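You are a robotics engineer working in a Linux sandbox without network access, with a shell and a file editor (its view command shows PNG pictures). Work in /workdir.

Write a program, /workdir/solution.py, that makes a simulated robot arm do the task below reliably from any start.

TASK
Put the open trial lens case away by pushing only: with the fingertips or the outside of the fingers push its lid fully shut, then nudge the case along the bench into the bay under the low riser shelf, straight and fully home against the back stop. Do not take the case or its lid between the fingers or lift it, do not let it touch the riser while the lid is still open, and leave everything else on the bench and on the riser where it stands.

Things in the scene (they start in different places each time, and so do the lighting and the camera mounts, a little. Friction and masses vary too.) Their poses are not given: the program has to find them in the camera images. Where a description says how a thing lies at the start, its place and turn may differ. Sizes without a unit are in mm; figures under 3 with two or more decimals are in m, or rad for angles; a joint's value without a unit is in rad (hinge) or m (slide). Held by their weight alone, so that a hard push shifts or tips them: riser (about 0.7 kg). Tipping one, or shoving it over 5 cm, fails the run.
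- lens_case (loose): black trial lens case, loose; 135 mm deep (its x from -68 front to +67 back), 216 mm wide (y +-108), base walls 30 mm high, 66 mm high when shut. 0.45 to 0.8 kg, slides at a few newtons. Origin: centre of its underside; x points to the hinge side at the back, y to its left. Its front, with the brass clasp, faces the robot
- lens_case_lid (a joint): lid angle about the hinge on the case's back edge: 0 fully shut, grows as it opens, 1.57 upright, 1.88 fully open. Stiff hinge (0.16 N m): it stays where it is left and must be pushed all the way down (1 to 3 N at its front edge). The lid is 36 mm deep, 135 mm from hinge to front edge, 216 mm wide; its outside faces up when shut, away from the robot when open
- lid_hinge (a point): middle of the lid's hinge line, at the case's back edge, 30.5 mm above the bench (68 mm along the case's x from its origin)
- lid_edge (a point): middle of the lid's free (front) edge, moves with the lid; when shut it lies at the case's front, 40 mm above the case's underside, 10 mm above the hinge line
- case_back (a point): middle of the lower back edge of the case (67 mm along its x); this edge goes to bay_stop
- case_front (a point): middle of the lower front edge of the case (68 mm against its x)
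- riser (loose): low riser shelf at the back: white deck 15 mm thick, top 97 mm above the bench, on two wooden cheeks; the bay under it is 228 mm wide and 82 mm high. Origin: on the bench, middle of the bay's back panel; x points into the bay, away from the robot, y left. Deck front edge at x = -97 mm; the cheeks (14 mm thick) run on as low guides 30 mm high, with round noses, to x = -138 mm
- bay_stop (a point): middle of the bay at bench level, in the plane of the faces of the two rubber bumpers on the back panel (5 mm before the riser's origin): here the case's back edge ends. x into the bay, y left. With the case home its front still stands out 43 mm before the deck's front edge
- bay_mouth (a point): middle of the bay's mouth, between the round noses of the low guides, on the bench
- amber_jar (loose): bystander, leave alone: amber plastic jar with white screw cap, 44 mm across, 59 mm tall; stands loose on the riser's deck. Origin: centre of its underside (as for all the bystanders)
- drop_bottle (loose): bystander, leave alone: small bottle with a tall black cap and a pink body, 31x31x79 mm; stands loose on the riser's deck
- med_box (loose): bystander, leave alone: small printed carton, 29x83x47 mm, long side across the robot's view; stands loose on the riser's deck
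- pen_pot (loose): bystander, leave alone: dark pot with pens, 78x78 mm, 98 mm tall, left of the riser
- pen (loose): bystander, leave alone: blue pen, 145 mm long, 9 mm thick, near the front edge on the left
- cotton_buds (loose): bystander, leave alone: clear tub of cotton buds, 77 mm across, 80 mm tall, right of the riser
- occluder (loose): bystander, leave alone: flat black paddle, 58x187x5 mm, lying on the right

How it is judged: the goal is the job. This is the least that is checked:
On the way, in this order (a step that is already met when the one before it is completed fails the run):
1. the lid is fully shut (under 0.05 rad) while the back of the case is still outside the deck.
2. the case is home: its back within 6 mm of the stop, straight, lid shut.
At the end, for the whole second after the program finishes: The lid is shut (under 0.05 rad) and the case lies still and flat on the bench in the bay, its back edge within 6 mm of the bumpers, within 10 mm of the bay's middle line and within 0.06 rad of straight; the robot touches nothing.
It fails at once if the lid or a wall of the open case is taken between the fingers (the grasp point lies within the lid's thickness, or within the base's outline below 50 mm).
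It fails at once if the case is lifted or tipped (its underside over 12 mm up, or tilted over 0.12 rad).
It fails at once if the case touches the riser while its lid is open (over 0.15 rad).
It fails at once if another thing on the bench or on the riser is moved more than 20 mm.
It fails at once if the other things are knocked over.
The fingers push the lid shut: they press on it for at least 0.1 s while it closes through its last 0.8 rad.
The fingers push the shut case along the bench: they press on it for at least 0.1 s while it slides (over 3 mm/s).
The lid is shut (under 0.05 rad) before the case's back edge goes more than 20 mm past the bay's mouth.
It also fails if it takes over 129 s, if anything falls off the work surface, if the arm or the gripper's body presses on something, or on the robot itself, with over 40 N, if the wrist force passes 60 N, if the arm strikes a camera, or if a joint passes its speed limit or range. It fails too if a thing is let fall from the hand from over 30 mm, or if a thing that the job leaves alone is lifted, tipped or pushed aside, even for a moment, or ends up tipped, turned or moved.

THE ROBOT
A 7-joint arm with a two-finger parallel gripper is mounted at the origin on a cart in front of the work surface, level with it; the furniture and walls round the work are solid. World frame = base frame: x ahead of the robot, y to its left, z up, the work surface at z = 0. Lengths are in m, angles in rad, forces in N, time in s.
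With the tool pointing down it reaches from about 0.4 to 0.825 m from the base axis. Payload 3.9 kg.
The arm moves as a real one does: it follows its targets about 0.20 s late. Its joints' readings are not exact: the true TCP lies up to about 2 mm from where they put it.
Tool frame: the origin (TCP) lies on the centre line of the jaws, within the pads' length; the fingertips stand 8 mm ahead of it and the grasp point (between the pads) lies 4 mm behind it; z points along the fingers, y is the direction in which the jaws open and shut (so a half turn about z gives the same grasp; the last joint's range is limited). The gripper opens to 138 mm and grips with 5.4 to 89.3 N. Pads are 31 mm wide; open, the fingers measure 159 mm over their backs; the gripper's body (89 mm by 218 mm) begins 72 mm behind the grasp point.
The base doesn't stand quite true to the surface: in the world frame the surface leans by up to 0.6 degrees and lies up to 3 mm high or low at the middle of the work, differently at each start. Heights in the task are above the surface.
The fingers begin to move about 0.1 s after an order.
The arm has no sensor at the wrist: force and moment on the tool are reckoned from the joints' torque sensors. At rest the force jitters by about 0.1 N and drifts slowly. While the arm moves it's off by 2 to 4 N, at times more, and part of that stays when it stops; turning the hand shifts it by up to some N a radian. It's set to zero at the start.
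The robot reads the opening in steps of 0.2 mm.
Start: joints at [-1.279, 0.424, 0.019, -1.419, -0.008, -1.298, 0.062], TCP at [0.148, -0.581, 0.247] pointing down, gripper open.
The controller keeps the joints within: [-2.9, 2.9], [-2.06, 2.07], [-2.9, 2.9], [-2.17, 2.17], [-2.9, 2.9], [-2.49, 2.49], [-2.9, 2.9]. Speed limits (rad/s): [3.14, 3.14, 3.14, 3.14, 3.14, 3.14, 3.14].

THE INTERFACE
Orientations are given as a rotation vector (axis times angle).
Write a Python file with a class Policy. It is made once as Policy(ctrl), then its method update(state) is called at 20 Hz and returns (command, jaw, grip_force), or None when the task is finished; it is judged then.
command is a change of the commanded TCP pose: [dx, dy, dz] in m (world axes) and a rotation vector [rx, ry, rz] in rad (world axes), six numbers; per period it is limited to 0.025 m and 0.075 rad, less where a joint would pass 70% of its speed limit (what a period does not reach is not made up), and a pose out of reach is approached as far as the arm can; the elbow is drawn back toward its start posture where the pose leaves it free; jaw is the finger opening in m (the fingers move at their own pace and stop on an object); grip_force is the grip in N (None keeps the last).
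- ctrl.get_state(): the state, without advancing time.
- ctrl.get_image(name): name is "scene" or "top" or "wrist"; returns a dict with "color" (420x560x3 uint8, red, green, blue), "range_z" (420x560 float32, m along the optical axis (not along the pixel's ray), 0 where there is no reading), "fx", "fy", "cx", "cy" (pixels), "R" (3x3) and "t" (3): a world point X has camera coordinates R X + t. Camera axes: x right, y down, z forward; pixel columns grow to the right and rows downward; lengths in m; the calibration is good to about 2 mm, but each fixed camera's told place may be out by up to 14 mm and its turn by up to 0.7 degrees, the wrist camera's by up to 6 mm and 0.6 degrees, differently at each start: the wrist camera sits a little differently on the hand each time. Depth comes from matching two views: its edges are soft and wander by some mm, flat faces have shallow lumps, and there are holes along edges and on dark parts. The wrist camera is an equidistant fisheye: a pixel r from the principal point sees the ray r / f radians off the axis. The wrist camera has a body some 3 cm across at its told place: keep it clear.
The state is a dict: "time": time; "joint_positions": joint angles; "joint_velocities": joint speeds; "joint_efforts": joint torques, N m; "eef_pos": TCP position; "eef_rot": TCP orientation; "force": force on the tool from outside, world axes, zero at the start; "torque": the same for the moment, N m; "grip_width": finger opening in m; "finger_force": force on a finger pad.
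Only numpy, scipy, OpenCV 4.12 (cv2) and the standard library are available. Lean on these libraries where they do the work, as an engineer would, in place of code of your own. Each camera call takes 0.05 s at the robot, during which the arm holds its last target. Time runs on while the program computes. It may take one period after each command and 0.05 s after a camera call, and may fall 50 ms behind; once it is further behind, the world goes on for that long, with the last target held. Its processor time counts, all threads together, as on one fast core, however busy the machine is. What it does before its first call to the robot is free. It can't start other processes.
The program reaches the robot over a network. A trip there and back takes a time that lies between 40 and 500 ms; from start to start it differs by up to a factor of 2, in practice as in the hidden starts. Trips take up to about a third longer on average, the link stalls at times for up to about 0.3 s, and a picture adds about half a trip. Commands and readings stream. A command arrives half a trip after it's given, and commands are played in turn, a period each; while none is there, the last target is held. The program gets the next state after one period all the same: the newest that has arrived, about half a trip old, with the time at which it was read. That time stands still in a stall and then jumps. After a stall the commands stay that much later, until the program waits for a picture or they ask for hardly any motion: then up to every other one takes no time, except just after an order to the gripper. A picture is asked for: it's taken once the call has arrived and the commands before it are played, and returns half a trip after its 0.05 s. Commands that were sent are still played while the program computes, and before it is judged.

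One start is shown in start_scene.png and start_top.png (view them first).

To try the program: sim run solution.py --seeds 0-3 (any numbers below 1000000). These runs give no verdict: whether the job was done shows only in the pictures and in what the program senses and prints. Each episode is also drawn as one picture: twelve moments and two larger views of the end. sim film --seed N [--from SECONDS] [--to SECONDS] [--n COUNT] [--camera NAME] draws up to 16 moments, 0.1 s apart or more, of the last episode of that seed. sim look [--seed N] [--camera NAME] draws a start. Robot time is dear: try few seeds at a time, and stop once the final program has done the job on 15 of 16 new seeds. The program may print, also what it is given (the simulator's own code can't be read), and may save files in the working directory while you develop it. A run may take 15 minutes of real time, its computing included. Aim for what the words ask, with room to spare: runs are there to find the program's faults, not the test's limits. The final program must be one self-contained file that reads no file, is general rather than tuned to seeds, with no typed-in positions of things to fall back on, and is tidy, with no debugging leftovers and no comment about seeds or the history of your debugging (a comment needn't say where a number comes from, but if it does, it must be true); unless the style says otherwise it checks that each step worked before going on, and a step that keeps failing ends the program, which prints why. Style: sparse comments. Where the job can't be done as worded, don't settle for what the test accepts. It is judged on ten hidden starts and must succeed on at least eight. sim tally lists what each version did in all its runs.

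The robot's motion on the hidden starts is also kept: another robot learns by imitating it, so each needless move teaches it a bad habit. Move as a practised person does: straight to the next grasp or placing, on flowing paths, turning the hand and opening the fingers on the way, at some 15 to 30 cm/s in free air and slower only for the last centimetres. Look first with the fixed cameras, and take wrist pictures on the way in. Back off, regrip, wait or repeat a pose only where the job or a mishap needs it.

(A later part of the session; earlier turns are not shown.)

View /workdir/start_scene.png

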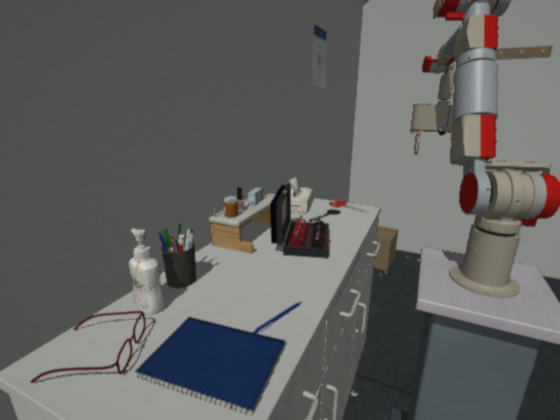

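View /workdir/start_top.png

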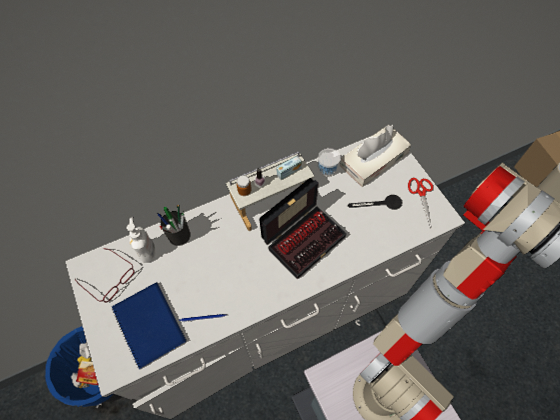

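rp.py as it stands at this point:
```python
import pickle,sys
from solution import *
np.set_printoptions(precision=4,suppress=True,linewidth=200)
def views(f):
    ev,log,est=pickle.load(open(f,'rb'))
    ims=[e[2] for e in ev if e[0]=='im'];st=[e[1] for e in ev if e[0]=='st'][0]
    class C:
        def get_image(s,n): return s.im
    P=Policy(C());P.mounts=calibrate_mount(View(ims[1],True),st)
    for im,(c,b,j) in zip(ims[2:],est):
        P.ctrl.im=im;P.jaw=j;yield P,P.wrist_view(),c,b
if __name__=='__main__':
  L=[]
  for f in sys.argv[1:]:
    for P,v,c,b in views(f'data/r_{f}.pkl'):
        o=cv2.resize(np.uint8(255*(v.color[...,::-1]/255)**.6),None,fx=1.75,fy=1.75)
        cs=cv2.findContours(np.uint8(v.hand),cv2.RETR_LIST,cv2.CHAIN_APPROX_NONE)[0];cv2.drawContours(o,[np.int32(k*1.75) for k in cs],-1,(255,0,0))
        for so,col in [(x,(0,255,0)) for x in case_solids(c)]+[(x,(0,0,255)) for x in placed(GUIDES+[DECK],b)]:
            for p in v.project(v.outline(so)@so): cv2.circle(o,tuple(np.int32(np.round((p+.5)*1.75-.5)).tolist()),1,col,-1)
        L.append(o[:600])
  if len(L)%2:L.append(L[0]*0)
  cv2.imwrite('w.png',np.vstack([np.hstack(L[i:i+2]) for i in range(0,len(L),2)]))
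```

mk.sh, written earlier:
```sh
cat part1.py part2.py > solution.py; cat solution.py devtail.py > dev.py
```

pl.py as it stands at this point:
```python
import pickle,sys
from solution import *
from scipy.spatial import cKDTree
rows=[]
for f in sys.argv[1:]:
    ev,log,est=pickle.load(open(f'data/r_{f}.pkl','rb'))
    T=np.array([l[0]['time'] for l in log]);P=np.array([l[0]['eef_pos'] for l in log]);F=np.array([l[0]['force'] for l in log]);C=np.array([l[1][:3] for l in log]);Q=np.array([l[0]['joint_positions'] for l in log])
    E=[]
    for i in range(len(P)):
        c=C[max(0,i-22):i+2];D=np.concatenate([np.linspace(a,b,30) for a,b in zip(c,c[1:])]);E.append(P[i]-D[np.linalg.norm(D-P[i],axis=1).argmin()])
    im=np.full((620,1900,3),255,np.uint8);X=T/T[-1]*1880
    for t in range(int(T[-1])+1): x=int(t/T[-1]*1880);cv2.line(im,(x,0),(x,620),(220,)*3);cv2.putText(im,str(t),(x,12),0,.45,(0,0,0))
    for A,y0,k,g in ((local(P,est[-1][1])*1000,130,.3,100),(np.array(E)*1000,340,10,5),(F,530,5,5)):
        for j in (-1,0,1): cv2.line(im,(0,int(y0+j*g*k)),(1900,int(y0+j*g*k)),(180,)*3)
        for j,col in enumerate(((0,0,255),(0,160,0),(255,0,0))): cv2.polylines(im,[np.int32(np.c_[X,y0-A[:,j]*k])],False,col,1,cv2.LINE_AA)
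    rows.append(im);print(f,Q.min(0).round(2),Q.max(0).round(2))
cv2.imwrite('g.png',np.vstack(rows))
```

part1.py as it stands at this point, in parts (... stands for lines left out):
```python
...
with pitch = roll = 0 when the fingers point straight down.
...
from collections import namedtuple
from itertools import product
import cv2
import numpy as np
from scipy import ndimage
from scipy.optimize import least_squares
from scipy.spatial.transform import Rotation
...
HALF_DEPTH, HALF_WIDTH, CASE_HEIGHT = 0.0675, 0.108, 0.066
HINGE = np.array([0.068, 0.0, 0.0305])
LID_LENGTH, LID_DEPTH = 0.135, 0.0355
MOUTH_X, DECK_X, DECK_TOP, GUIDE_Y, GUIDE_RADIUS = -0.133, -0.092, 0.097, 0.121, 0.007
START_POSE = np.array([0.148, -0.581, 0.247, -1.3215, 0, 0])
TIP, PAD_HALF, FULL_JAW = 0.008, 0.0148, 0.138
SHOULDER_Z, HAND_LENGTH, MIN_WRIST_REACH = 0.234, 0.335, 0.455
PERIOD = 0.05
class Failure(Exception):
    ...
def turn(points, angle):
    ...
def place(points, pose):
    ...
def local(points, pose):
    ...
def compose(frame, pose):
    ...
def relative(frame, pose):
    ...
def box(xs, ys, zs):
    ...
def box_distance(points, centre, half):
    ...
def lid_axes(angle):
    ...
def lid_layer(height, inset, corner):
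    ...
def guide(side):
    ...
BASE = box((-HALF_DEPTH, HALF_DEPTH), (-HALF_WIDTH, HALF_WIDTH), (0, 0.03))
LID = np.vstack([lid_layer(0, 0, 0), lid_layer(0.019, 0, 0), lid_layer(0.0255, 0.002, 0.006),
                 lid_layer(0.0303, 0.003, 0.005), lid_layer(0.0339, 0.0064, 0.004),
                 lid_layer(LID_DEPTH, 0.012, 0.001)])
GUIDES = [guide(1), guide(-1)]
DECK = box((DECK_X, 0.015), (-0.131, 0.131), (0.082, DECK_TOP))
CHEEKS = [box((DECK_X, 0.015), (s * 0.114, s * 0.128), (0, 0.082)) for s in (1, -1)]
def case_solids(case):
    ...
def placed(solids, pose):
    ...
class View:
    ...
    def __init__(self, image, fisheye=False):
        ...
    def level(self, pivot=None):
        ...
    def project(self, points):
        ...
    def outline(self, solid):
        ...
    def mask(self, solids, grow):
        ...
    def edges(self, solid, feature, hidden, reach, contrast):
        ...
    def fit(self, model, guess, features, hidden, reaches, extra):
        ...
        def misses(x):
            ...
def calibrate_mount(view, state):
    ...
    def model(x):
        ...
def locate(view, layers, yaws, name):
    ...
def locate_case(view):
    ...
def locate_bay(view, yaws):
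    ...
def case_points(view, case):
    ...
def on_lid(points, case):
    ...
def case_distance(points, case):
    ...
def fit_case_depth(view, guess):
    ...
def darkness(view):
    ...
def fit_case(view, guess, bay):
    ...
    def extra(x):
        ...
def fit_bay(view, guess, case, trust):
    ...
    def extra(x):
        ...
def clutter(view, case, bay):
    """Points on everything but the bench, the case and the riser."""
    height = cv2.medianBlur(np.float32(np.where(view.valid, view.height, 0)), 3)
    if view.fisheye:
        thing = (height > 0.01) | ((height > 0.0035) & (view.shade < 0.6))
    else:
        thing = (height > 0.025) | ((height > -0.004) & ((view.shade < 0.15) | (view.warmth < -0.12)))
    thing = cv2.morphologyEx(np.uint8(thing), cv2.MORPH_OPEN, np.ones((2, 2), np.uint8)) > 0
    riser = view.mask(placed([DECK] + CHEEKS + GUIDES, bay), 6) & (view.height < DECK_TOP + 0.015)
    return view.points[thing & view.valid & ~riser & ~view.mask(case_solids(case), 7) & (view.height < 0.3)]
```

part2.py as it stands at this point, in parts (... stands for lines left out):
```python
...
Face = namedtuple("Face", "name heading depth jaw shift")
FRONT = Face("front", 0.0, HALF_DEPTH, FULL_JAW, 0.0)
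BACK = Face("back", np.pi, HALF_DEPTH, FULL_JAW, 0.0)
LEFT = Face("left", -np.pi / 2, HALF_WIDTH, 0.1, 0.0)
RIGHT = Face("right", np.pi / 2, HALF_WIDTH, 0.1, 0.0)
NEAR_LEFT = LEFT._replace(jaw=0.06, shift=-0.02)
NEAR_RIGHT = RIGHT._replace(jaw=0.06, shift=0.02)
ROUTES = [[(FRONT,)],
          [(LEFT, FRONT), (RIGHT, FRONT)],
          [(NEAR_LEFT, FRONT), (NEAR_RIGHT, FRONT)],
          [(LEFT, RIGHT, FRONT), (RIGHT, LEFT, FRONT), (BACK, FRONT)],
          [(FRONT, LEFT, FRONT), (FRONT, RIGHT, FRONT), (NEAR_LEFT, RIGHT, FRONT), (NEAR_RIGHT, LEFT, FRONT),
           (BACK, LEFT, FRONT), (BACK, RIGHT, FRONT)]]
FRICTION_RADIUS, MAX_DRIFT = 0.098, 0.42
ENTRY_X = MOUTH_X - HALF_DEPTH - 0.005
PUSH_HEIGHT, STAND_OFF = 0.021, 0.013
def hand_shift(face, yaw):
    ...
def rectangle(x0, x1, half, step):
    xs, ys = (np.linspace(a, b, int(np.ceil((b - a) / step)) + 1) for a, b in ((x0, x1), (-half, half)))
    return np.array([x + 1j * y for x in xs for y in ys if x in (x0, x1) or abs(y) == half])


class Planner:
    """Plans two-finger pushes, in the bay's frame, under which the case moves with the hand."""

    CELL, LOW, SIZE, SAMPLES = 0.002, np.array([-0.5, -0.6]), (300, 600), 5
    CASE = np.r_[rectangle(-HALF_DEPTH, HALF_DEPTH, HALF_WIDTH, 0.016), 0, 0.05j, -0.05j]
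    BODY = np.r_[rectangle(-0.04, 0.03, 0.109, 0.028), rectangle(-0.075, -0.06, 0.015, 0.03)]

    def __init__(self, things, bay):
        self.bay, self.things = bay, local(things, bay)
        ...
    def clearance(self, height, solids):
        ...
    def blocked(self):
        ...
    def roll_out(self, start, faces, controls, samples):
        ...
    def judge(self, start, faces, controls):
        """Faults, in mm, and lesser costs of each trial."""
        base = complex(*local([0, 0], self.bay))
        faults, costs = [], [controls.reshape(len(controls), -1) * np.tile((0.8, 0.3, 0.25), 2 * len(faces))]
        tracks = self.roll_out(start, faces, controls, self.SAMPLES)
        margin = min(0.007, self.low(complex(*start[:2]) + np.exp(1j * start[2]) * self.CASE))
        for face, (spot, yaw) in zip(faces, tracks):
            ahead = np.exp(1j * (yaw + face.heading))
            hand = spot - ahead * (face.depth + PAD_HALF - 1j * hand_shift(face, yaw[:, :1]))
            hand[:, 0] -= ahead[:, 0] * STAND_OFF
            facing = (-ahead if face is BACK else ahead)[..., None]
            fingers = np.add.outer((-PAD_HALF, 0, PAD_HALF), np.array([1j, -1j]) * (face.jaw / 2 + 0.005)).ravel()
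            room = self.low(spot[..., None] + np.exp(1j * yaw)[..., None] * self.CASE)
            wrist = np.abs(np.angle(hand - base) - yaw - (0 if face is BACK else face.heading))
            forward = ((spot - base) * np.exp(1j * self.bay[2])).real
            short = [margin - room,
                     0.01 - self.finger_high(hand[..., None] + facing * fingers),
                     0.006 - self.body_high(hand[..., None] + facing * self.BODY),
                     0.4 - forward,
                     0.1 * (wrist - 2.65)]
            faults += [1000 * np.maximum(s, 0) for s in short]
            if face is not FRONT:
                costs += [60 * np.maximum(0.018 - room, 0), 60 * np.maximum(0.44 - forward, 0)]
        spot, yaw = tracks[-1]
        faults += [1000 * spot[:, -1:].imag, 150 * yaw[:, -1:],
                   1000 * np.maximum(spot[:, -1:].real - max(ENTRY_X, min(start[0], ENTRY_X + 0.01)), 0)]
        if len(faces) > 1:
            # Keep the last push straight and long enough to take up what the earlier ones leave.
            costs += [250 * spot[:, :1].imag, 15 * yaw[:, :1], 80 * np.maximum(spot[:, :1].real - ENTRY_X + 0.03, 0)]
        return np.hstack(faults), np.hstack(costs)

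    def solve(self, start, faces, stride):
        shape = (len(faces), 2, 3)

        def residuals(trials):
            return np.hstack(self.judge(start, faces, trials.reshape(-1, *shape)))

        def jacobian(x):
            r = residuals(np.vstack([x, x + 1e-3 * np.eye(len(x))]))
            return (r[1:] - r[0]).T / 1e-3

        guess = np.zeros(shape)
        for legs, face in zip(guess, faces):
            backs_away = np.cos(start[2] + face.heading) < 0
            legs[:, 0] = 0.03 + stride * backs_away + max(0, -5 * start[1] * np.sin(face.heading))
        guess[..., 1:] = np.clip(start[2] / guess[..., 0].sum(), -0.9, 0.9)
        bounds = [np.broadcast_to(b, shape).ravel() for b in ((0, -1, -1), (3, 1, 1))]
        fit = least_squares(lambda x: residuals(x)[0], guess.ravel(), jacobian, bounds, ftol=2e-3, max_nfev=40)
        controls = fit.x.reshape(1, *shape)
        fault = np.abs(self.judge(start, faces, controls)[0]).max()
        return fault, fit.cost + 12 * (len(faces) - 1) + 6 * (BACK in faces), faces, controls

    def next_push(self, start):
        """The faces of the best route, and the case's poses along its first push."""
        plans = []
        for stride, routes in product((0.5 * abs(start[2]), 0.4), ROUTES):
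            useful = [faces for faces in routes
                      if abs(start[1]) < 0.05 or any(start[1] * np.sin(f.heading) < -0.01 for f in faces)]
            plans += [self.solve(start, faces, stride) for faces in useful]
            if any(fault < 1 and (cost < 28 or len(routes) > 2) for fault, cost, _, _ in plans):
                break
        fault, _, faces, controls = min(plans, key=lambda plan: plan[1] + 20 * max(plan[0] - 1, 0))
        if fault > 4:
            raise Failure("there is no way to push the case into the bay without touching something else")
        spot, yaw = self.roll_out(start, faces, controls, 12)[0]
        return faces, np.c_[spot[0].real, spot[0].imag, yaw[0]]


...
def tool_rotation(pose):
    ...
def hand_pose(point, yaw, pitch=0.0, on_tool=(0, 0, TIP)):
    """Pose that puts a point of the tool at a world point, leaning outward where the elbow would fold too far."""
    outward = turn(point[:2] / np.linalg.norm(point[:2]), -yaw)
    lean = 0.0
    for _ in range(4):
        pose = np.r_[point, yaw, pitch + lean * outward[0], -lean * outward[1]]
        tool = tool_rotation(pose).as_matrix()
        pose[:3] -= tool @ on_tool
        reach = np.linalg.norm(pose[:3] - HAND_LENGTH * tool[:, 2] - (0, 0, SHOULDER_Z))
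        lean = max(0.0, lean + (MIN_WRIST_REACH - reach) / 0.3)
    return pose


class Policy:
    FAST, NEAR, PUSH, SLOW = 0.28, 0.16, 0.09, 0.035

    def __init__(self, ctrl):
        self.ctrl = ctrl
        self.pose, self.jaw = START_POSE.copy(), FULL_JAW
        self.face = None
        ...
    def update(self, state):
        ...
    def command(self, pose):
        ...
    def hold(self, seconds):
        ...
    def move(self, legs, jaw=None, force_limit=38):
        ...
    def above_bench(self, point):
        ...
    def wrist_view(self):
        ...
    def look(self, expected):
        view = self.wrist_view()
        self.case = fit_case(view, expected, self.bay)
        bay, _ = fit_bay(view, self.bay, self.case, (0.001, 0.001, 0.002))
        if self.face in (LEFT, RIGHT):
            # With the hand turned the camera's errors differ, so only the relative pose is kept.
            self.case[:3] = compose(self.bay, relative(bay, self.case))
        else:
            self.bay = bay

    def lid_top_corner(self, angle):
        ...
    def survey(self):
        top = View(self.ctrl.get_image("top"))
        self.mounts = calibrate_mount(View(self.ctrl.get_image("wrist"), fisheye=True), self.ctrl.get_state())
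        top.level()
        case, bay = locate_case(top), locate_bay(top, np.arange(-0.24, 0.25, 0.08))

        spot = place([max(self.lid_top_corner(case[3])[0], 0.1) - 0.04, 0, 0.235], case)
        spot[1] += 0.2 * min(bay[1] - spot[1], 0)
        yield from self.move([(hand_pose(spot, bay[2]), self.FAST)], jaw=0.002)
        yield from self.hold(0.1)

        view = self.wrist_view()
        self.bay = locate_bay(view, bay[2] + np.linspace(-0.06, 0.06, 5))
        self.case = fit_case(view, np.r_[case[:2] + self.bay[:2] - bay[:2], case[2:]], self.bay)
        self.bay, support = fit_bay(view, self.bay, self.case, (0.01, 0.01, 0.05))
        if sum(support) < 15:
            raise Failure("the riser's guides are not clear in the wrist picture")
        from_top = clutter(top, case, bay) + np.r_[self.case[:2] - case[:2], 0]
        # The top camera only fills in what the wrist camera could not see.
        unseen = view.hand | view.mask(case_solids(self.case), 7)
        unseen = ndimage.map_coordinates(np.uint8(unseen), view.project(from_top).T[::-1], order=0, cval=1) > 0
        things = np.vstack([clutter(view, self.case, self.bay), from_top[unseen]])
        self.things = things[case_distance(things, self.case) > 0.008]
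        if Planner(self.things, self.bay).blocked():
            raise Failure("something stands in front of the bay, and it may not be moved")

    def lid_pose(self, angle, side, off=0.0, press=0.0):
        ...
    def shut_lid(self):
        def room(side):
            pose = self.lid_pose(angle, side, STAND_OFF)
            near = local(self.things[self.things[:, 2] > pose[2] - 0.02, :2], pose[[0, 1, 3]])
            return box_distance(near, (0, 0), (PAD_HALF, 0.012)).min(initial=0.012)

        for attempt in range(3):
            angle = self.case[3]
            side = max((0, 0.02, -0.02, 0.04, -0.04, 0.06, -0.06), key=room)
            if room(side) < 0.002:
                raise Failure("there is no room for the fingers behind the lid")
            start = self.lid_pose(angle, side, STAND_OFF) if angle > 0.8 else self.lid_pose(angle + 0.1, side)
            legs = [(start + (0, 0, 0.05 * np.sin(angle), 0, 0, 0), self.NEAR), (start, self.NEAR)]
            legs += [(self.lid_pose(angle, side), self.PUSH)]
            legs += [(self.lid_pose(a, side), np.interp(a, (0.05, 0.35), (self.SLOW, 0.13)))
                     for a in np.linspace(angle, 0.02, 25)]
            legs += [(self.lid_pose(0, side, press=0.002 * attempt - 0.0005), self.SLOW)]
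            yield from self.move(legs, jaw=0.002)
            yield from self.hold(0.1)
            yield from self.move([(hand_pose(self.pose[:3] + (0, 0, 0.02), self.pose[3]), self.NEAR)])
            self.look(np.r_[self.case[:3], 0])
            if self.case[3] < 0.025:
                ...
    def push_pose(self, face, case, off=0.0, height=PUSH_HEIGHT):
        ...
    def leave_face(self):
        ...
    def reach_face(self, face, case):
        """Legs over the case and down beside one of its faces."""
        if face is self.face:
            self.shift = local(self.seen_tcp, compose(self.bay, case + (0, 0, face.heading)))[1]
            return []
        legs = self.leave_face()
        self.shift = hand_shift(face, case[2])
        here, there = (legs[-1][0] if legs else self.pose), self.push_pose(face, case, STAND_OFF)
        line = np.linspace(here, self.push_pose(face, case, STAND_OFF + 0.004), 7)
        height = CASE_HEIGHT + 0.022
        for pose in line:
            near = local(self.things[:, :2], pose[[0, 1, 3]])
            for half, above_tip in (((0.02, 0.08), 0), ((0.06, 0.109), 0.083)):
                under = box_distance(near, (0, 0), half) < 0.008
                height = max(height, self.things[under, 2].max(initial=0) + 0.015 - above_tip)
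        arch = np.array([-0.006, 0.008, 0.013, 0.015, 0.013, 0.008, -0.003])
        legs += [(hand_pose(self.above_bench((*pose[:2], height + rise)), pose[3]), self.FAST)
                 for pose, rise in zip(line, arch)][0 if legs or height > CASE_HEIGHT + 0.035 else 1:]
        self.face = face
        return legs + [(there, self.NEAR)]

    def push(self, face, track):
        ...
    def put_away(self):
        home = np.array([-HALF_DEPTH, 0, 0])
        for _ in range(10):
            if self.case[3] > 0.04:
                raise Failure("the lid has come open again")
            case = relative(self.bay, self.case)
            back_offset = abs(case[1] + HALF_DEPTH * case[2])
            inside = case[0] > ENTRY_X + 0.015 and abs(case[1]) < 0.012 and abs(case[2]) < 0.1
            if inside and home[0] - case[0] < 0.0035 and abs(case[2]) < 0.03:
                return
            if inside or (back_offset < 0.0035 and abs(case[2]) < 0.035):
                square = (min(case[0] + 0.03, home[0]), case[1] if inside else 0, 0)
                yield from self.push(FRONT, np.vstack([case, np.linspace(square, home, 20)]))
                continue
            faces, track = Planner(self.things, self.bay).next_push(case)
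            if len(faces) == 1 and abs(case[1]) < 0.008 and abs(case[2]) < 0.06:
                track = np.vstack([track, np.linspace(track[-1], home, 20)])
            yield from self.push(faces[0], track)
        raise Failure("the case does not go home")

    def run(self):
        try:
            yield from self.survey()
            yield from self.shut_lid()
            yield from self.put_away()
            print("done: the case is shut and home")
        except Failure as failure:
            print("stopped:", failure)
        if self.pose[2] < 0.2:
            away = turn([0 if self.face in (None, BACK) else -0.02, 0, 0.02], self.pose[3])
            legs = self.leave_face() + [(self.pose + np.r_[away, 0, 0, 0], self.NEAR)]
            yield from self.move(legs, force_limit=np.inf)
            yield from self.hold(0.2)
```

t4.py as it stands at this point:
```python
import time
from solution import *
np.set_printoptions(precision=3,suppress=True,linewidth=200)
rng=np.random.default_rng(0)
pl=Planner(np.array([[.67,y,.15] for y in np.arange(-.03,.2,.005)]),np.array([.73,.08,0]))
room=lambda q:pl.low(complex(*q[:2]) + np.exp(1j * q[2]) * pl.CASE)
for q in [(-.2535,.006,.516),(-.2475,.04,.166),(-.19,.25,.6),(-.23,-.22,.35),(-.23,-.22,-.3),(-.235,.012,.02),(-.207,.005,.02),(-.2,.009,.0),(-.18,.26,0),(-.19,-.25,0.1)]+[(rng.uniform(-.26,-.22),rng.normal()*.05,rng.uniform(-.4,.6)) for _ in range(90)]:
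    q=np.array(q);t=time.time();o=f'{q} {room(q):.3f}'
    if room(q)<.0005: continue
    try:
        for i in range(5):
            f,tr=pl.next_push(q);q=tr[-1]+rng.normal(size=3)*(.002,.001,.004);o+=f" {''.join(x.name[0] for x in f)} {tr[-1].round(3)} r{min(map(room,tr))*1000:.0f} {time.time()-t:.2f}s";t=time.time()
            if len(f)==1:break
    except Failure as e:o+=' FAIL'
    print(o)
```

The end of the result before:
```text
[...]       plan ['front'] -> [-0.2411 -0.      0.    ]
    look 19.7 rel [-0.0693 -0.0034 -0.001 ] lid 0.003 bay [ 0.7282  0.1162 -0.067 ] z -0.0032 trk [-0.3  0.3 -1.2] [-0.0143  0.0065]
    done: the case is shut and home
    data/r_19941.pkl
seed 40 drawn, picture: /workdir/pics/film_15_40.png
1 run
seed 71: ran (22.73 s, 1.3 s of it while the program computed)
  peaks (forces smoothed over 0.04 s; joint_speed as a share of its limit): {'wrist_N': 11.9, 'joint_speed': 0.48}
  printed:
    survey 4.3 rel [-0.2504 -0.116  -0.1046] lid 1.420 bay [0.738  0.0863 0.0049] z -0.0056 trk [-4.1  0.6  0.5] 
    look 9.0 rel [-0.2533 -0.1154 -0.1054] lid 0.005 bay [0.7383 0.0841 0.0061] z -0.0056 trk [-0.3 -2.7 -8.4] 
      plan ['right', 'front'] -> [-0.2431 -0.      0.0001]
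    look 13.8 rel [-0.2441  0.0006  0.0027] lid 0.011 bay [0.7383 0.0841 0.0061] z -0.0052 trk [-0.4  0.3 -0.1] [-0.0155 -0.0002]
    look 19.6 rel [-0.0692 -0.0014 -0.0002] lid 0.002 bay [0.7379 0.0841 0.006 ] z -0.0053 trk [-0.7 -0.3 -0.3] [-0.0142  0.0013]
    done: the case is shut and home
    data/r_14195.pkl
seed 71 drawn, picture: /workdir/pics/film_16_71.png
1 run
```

```bash
cd /workdir; cat > mp.py <<'E'
from rp import *
def load(f):
    ev,log,est=pickle.load(open(f'data/r_{f}.pkl','rb'));q=[e[-1] for e in ev]
    class C:
        def get_image(s,n): return q.pop(0)
        def get_state(s): return q.pop(0)
    P=Policy(C());P.state=log[0][0];list(P.survey());return P,log,est
if __name__=='__main__':
  L=[]
  for f in sys.argv[1:]:
    P,log,est=load(f);im=np.full((560,980,3),255,np.uint8);px=lambda p:np.int32(np.c_[580-p[:,1]*1000,850-p[:,0]*1000])
    T=P.things[np.argsort(P.things[:,2])];col=cv2.applyColorMap(np.uint8(np.clip(T[:,2]/.18,0,1)*255)[:,None],cv2.COLORMAP_TURBO)[:,0]
    for p,c in zip(px(T),col): cv2.circle(im,p.tolist(),1,c.tolist(),-1)
    for so in placed(GUIDES+[DECK],P.bay)+[place(BASE,e[0]) for e in est]: cv2.polylines(im,[cv2.convexHull(px(so))],True,(0,0,0))
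    cv2.polylines(im,[px(np.array([l[0]['eef_pos'] for l in log]))],False,(255,0,255));cv2.putText(im,f,(5,20),0,.7,(0,0,0));L.append(im)
  if len(L)%2:L.append(L[0]*0)
  cv2.imwrite('m.png',np.vstack([np.hstack(L[i:i+2]) for i in range(0,len(L),2)]))
E
python3 mp.py 24305 48227 19941 14195; python3 rp.py 48227 19941; python3 pl.py 19941; sim film --seed 40 --from 10.5 --to 16.5 --n 12
python3 - <<'E'
from mp import *
P,log,est=load('48227');c,b,_=est[-1];pl=Planner(P.things,b);q=relative(b,c)
for r in sum(ROUTES,[]):
    f,cost,_,u=pl.solve(q,r,.27);F=pl.judge(q,r,u)[0][0];print([x.name for x in r],round(f,1),round(cost),F[:-3].reshape(len(r),5,-1).max(2).round(1).tolist(),F[-3:])
E
```

View /workdir/m.png

View /workdir/w.png

View /workdir/g.png

```text
19941 [-1.28 -0.   -0.22 -2.13 -0.16 -1.29  0.05] [ 0.86  0.59  0.43 -1.43  0.13 -0.51  2.1 ]
picture: /workdir/pics/part_1_40.png
['front'] 225.6 28079 [[7.0, 0.0, 0.0, 0.0, 0.0]] [225.5615  21.237   68.5507]
['left', 'front'] 7.0 468 [[7.0, 2.0, 0.0, 0.0, 0.0], [6.1, 0.0, 0.0, 0.0, 0.0]] [ 5.6829 -1.2322  5.5948]
['right', 'front'] 30.9 4501 [[5.0, 10.0, 0.4, 8.8, 0.0], [7.0, 0.0, 0.0, 8.8, 0.0]] [-21.5543 -30.9144  27.2677]
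['left', 'front'] 23.8 686 [[7.0, 0.0, 0.7, 0.0, 0.0], [5.0, 0.0, 0.0, 0.0, 0.0]] [-3.2248  1.2566 23.8379]
['right', 'front'] 26.4 4645 [[6.8, 10.0, 2.9, 0.0, 0.0], [7.0, 0.0, 0.4, 0.0, 0.0]] [-24.2193 -24.9216  26.4075]
['left', 'right', 'front'] 10.0 1271 [[7.0, 0.0, 0.0, 0.0, 0.0], [7.0, 10.0, 6.0, 0.0, 0.0], [5.5, 0.0, 0.0, 0.0, 0.0]] [-5.0864  3.2529  3.3717]
['right', 'left', 'front'] 10.8 193 [[5.1, 10.0, 0.4, 0.0, 0.0], [4.8, 0.0, 0.0, 0.0, 0.0], [1.9, 0.0, 0.0, 0.0, 0.0]] [10.8396  0.1081  0.    ]
['back', 'front'] 8.2 204 [[2.0, 0.0, 0.0, 7.3, 0.0], [4.6, 0.0, 0.0, 7.3, 0.0]] [ 8.2387 -1.3546  0.5425]
['front', 'left', 'front'] 10.5 328 [[0.0, 0.0, 0.0, 0.0, 0.0], [7.0, 0.0, 0.0, 0.0, 0.0], [2.2, 0.0, 0.0, 0.0, 0.0]] [10.5036 -1.9584  0.    ]
['front', 'right', 'front'] 30.2 4651 [[0.0, 0.0, 0.0, 0.0, 0.0], [6.7, 10.0, 0.4, 6.4, 0.0], [7.0, 0.0, 0.0, 6.4, 0.0]] [-15.7768 -29.9749  30.1835]
['left', 'right', 'front'] 13.6 1281 [[7.0, 0.0, 0.0, 0.0, 0.0], [7.0, 10.0, 6.0, 0.0, 4.3], [1.9, 0.0, 0.0, 0.0, 0.0]] [13.6114  2.3109  2.6048]
['right', 'left', 'front'] 10.4 226 [[3.5, 10.0, 2.9, 0.0, 0.0], [2.9, 0.0, 0.0, 0.0, 0.0], [2.6, 0.0, 0.0, 0.0, 0.0]] [10.3913 -1.7124  0.    ]
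['back', 'left', 'front'] 6.8 230 [[0.0, 0.0, 0.0, 0.0, 0.0], [5.1, 0.0, 0.0, 0.0, 0.0], [6.8, 0.0, 0.0, 0.0, 0.0]] [-3.6715 -4.4044  0.    ]
['back', 'right', 'front'] 11.6 365 [[5.0, 5.2, 0.0, 4.1, 0.0], [0.0, 0.0, 0.0, 4.1, 0.9], [2.9, 0.0, 0.0, 4.1, 0.0]] [11.579   0.0288  1.8723]
```

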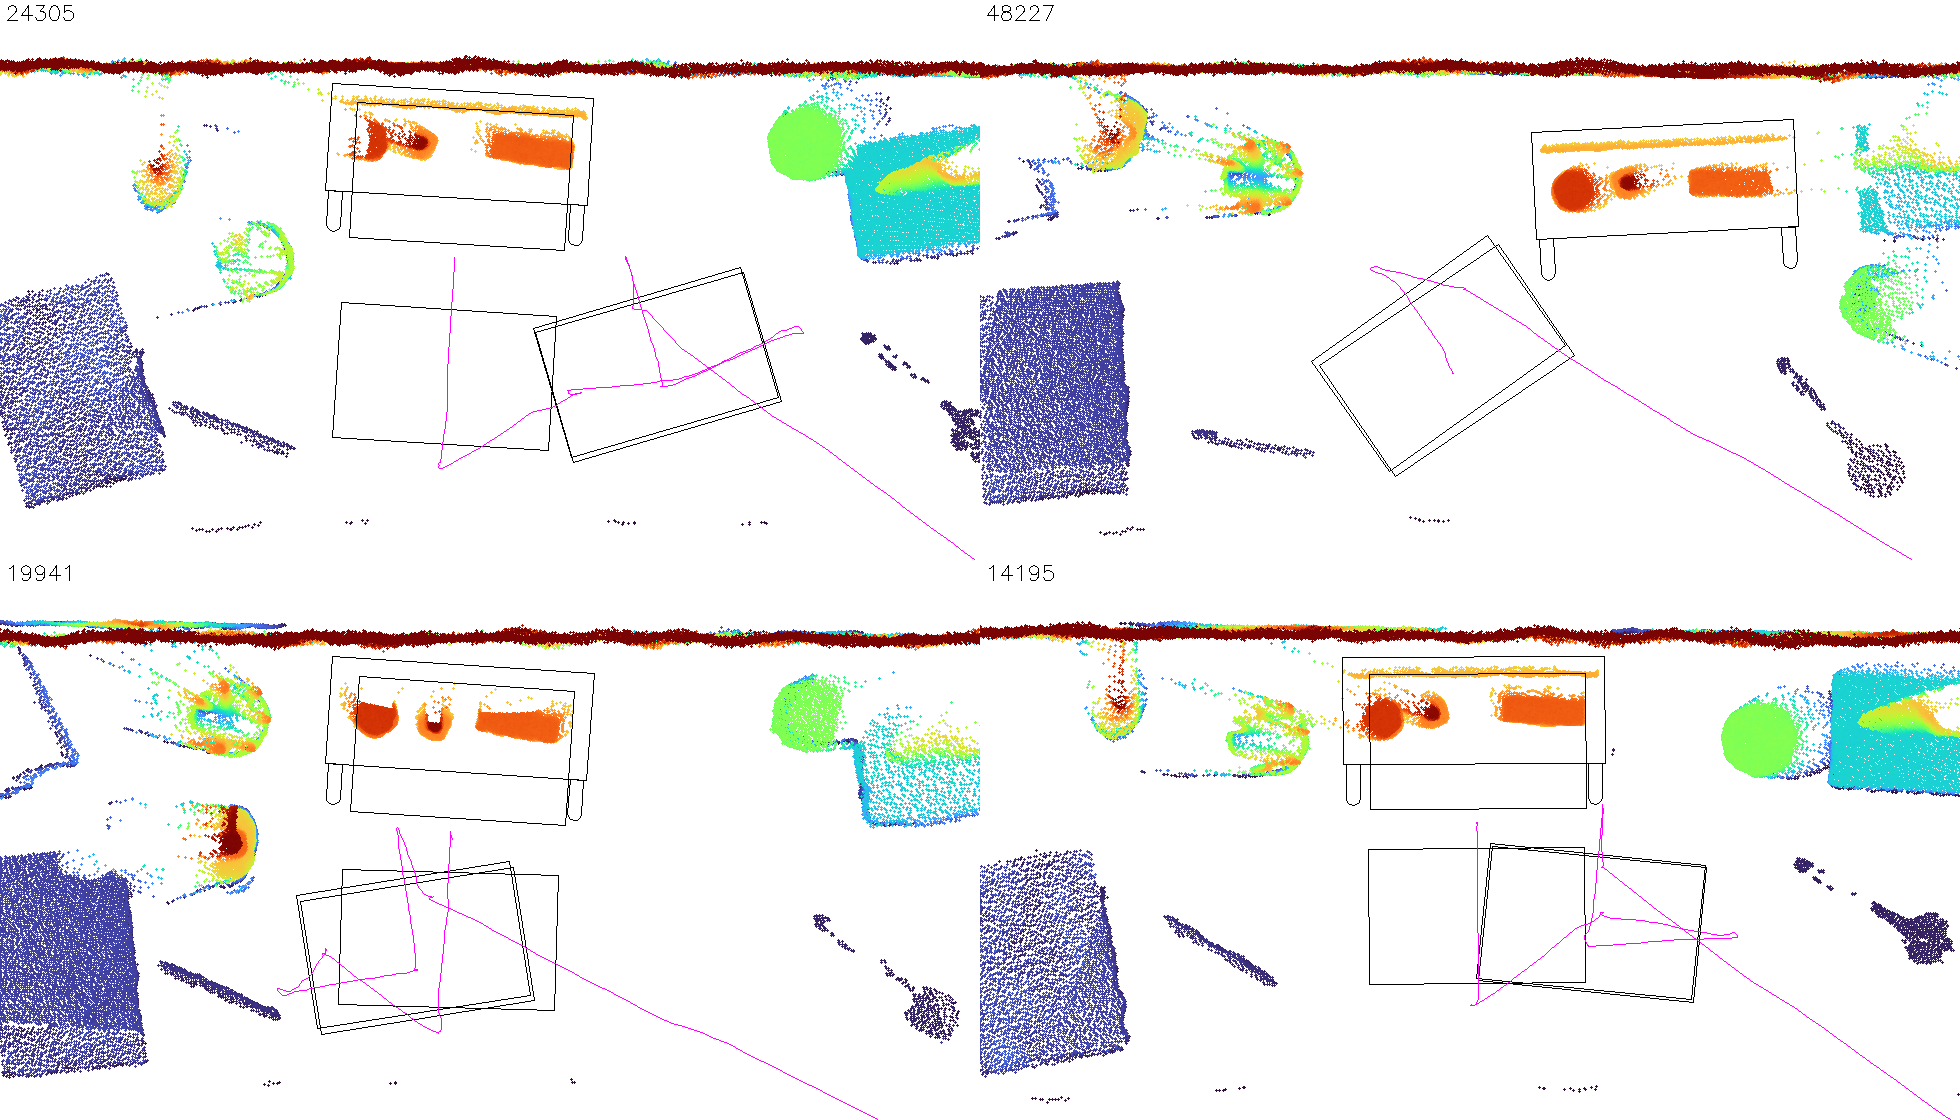

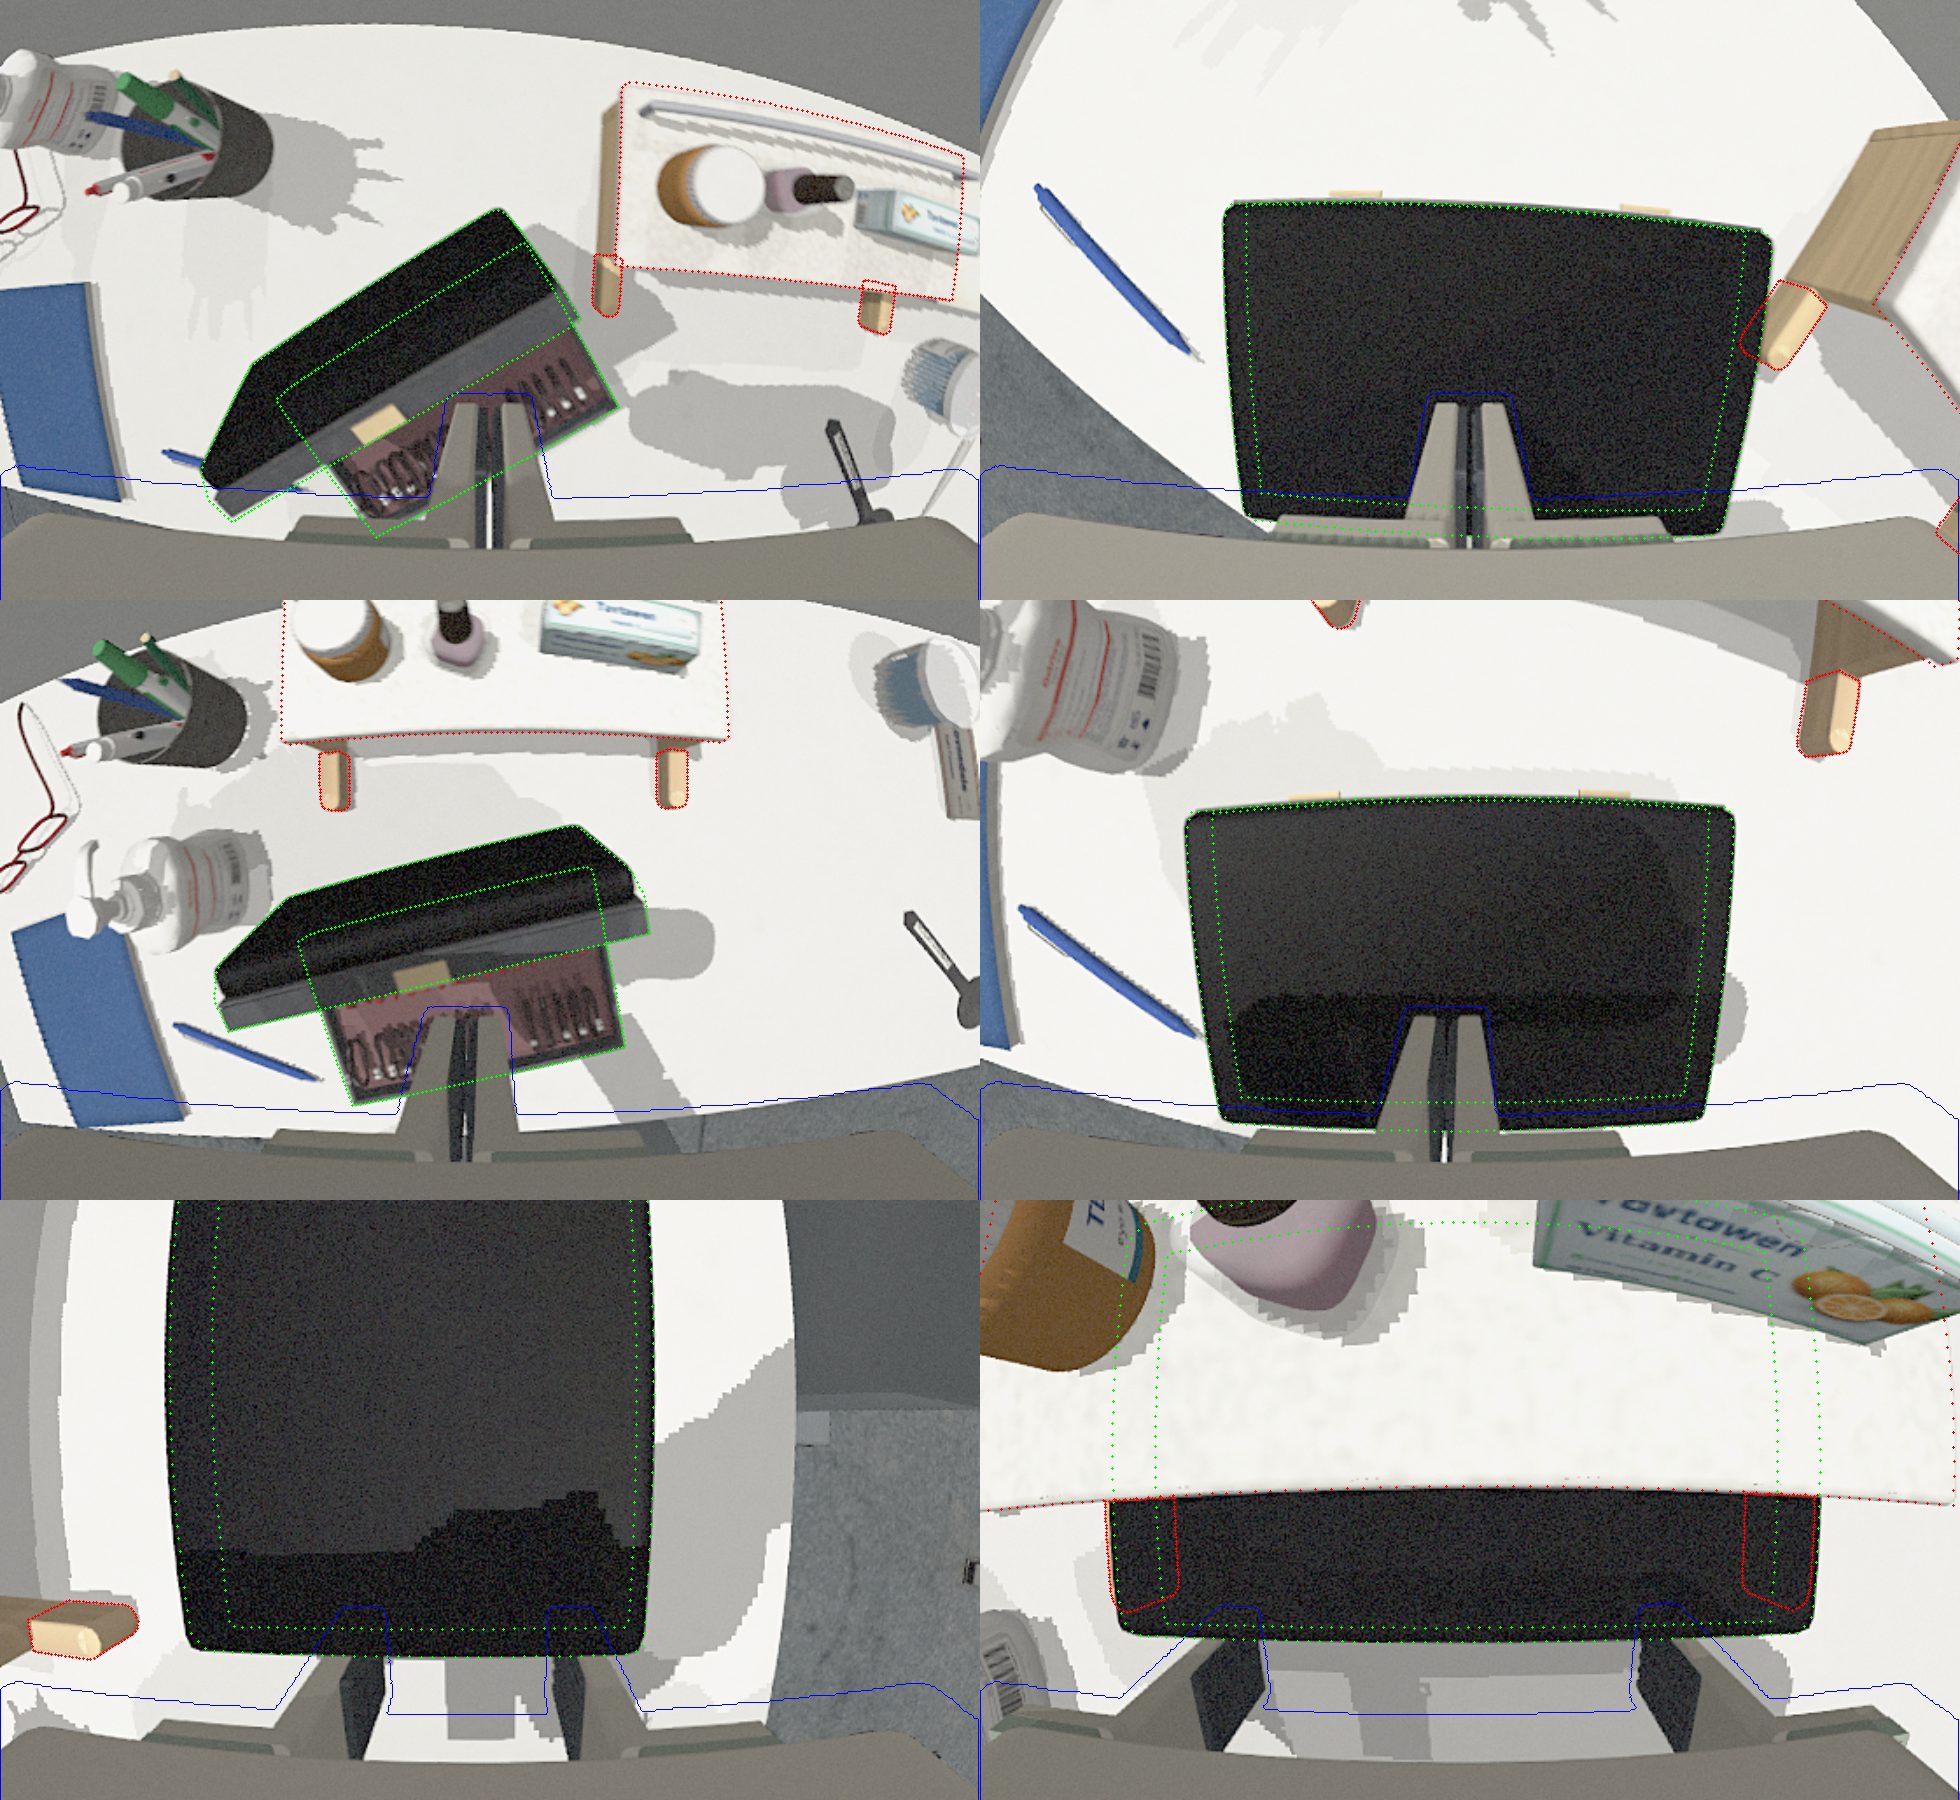

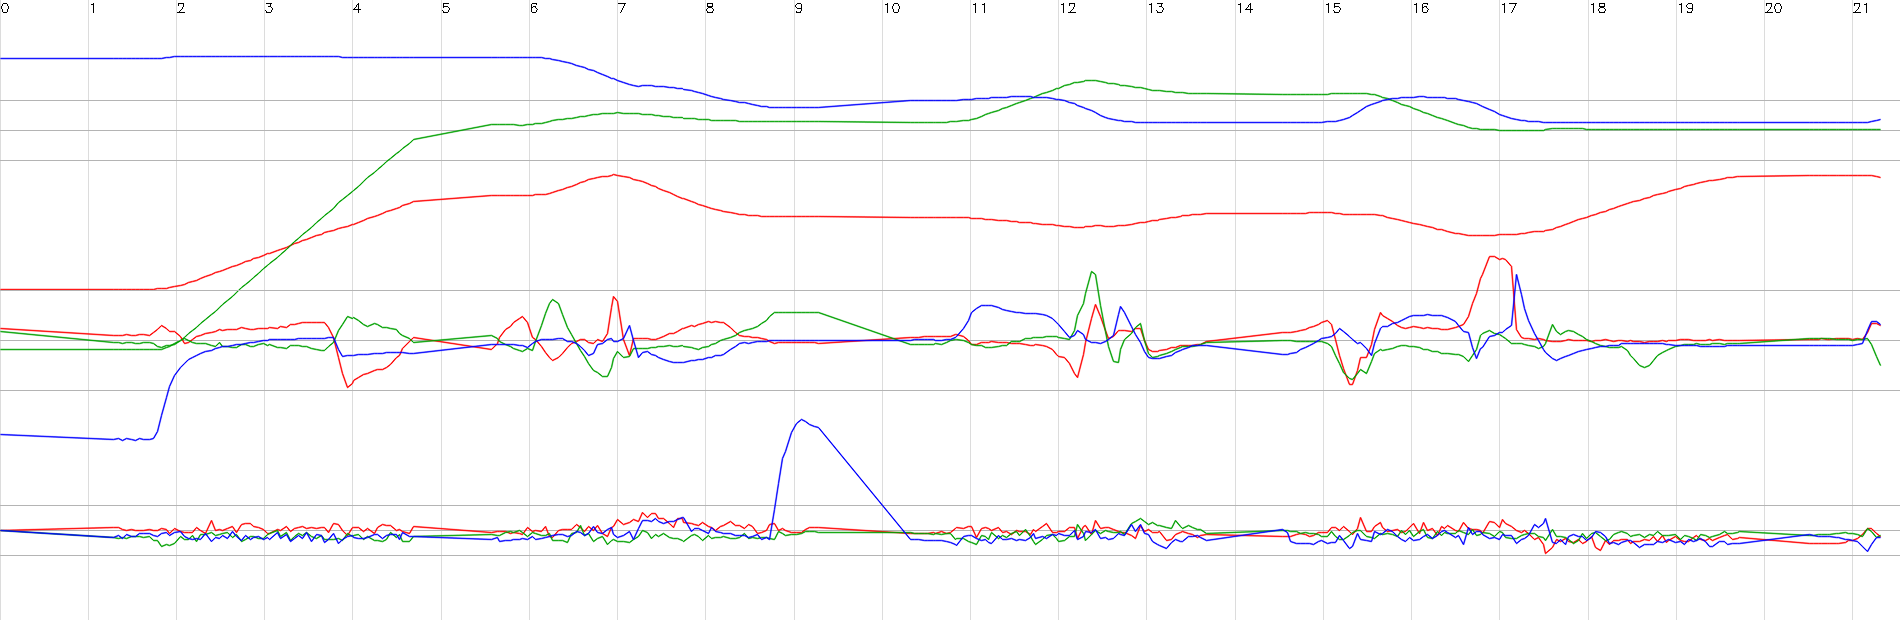

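```bash
cd /workdir; python3 - <<'E'
def rep(s,a,b):
    assert a in s,a
    return s.replace(a,b)
s=open('part1.py').read()
s=rep(s,"""        thing = (height > 0.025) | ((height > -0.004) & ((view.shade < 0.15) | (view.warmth < -0.12)))""",
"""        on_bench = ndimage.minimum_filter(height, 11) > -0.012
        thing = (height > 0.025) | (on_bench & ((view.shade < 0.15) | (view.warmth < -0.12)))""")
open('part1.py','w').write(s)
s=open('part2.py').read()
s=rep(s,"(300, 600), 5","(300, 600), 7")
s=rep(s,"def solve(self, start, faces, stride):","def solve(self, start, faces, stride, steer):")
s=rep(s,"""-0.9, 0.9)
""","""-0.9, 0.9)
        guess[0, :, 1] *= steer
""")
s=rep(s,"for stride, routes in product((0.5 * abs(start[2]), 0.4), ROUTES):","for opening, routes in product(((0.5 * abs(start[2]), 1), (0.35, 0), (0.2, -1)), ROUTES):")
s=rep(s,"faces, stride) for","faces, *opening) for")
s=rep(s,"if fault > 4:","if fault > 4.5:")
s=rep(s,"""0.08, [])
""","""0.08, [])
        self.camera_high = self.clearance(PUSH_HEIGHT + 0.165, [])
""")
s=rep(s,"""                     0.4 - forward,""","""                     0.03 - self.camera_high(hand[..., None] + facing * 0.07),
                     0.4 - forward,""")
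s=rep(s,"if self.face in (LEFT, RIGHT):","if self.face not in (None, FRONT):")
s=rep(s,"""jaw=0.002)
        yield from self.hold(0.1)

""","""jaw=0.002)
        yield from self.hold(0.25)

""")
s=rep(s,"0.002 * attempt - 0.0005","0.002 * attempt - 0.0013").replace("angle, 0.02, 25","angle, 0.03, 25")
s=rep(s,"""            self.look(np.r_[self.case[:3], 0])
            if self.case[3] < 0.025:""","""            yield from self.hold(0.2)
            self.look(np.r_[self.case[:3], 0])
            if self.case[3] < 0.02:""")
s=rep(s,"""        for pose in line:
            near = local(self.things[:, :2], pose[[0, 1, 3]])""","""        deck_edge = box((DECK_X,), np.linspace(-0.13, 0.13, 14), (DECK_TOP,))
        tall = np.vstack([self.things[self.things[:, 2] > CASE_HEIGHT], place(deck_edge, self.bay)])
        for pose in line:
            near = local(tall[:, :2], pose[[0, 1, 3]])""")
s=rep(s,"self.things[under, 2]","tall[under, 2]")
s=rep(s,"""        home = np.array([-HALF_DEPTH, 0, 0])
        for _ in range(10):
""","""        home, bay = np.array([-HALF_DEPTH, 0, 0]), self.bay
        for _ in range(10):
            if np.linalg.norm(self.bay[:2] - bay[:2]) > 0.015:
                raise Failure("the riser is being shoved along")
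""")
s=rep(s,"0.28, 0.16, 0.09, 0.035","0.28, 0.16, 0.1, 0.035")
open('part2.py','w').write(s)
s=open('t4.py').read()
s=s.replace("(rng.uniform(-.26,-.22),rng.normal()*.05,rng.uniform(-.4,.6))","(rng.uniform(-.28,-.18),rng.uniform(-.3,.3),rng.uniform(-.5,.6))").replace("<.0005","<.012").replace("range(90)","range(140)")
open('t5.py','w').write(s)
E
sh mk.sh; python3 - <<'E'
from mp import *
P,log,est=load('48227');c,b,_=est[-1];pl=Planner(P.things,b);q=relative(b,c)
for i in range(3):
    f,tr=pl.next_push(q);q=tr[-1];print([x.name for x in f],q)
E
OMP_NUM_THREADS=1 python3 t5.py >o.txt; wc -l o.txt; grep -E 'FAIL| [a-z]{3} | bf | [1-9]\...s| r[0-5] ' o.txt
```

```text
102 o.txt
[-0.19  0.25  0.6 ] 0.027 blf [-0.283  0.181  0.257] r16 1.18s lf [-0.258  0.    -0.   ] r59 0.06s f [-0.244  0.     0.   ] r45 0.02s
[-0.18  0.26  0.  ] 0.024 rlf [-0.186  0.278 -0.15 ] r24 1.33s lf [-0.236  0.    -0.   ] r14 0.06s f [-0.224 -0.    -0.   ] r26 0.02s
[-0.211 -0.067 -0.351] 0.024 lrf [-0.227 -0.096 -0.172] r24 1.14s rf [-0.235 -0.    -0.   ] r26 0.07s f [-0.231  0.     0.   ] r33 0.02s
[-0.231  0.234  0.527] 0.035 rlf [-0.249  0.251  0.361] r35 0.98s lf [-0.235  0.     0.001] r15 0.06s f [-0.218  0.     0.   ] r20 0.02s
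[-0.256  0.226 -0.436] 0.087 rlf [-0.249  0.237 -0.386] r83 0.31s lf [-0.289  0.    -0.   ] r82 0.04s f [-0.278  0.     0.   ] r79 0.02s
[-0.23   0.018  0.364] 0.051 rlf [-0.247  0.05   0.215] r51 0.43s lf [-0.235 -0.     0.   ] r37 0.10s f [-0.222  0.     0.   ] r23 0.02s
[-0.187  0.281 -0.484] 0.054 rlf [-0.176  0.295 -0.388] r48 0.30s lf [-0.236  0.    -0.   ] r25 0.05s f [-0.221 -0.    -0.   ] r23 0.03s
[-0.194  0.289  0.553] 0.063 rlf [-0.221  0.316  0.265] r63 0.58s lf [-0.235  0.    -0.   ] r15 0.07s f [-0.229  0.     0.   ] r31 0.03s
[-0.198 -0.012 -0.244] 0.023 lrf [-0.221 -0.058  0.068] r18 1.08s rf [-0.235 -0.     0.   ] r19 0.04s f [-0.225 -0.    -0.   ] r27 0.03s
[-0.204  0.008  0.522] 0.032 FAIL
[-0.273  0.205 -0.427] 0.094 rlf [-0.268  0.213 -0.396] r92 0.33s lf [-0.287  0.    -0.001] r87 0.07s f [-0.275 -0.    -0.   ] r76 0.02s
[-0.239  0.246 -0.453] 0.082 rlf [-0.23   0.258 -0.378] r73 0.35s lf [-0.252  0.    -0.   ] r49 0.11s f [-0.242  0.     0.   ] r44 0.03s
[-0.184  0.255  0.323] 0.030 blf [-0.241  0.236  0.094] r20 0.79s lf [-0.235  0.     0.   ] r30 0.02s f [-0.215  0.     0.   ] r18 0.02s
[-0.222  0.061  0.559] 0.039 rlf [-0.255  0.106  0.255] r39 0.84s lf [-0.235  0.     0.   ] r37 0.02s f [-0.227  0.     0.   ] r28 0.02s
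[-0.217 -0.002 -0.32 ] 0.030 lrf [-0.236 -0.036 -0.062] r30 1.46s rf [-0.235 -0.    -0.   ] r37 0.14s f [-0.227  0.     0.   ] r29 0.02s
[-0.199 -0.007  0.588] 0.020 FAIL
[-0.214  0.248 -0.428] 0.058 rlf [-0.211  0.253 -0.405] r56 0.30s lf [-0.236  0.    -0.   ] r31 0.09s f [-0.232 -0.    -0.   ] r34 0.01s
[-0.183  0.002  0.329] 0.018 FAIL
[-0.209  0.041  0.409] 0.034 rlf [-0.237  0.091  0.092] r34 3.35s lf [-0.235  0.    -0.   ] r36 0.03s f [-0.229 -0.     0.   ] r31 0.01s
[-0.207 -0.25  -0.112] 0.023 rf [-0.235 -0.     0.   ] r5 0.12s f [-0.232  0.    -0.   ] r34 0.01s
[-0.228 -0.044 -0.455] 0.051 lrf [-0.247 -0.074 -0.279] r51 0.95s rf [-0.235 -0.    -0.   ] r37 0.03s f [-0.206  0.     0.   ] r10 0.01s
Traceback (most recent call last):
  File "<stdin>", line 4, in <module>
  File "/workdir/solution.py", line 495, in next_push
    raise Failure("there is no way to push the case into the bay without touching something else")
solution.Failure: there is no way to push the case into the bay without touching something else
```

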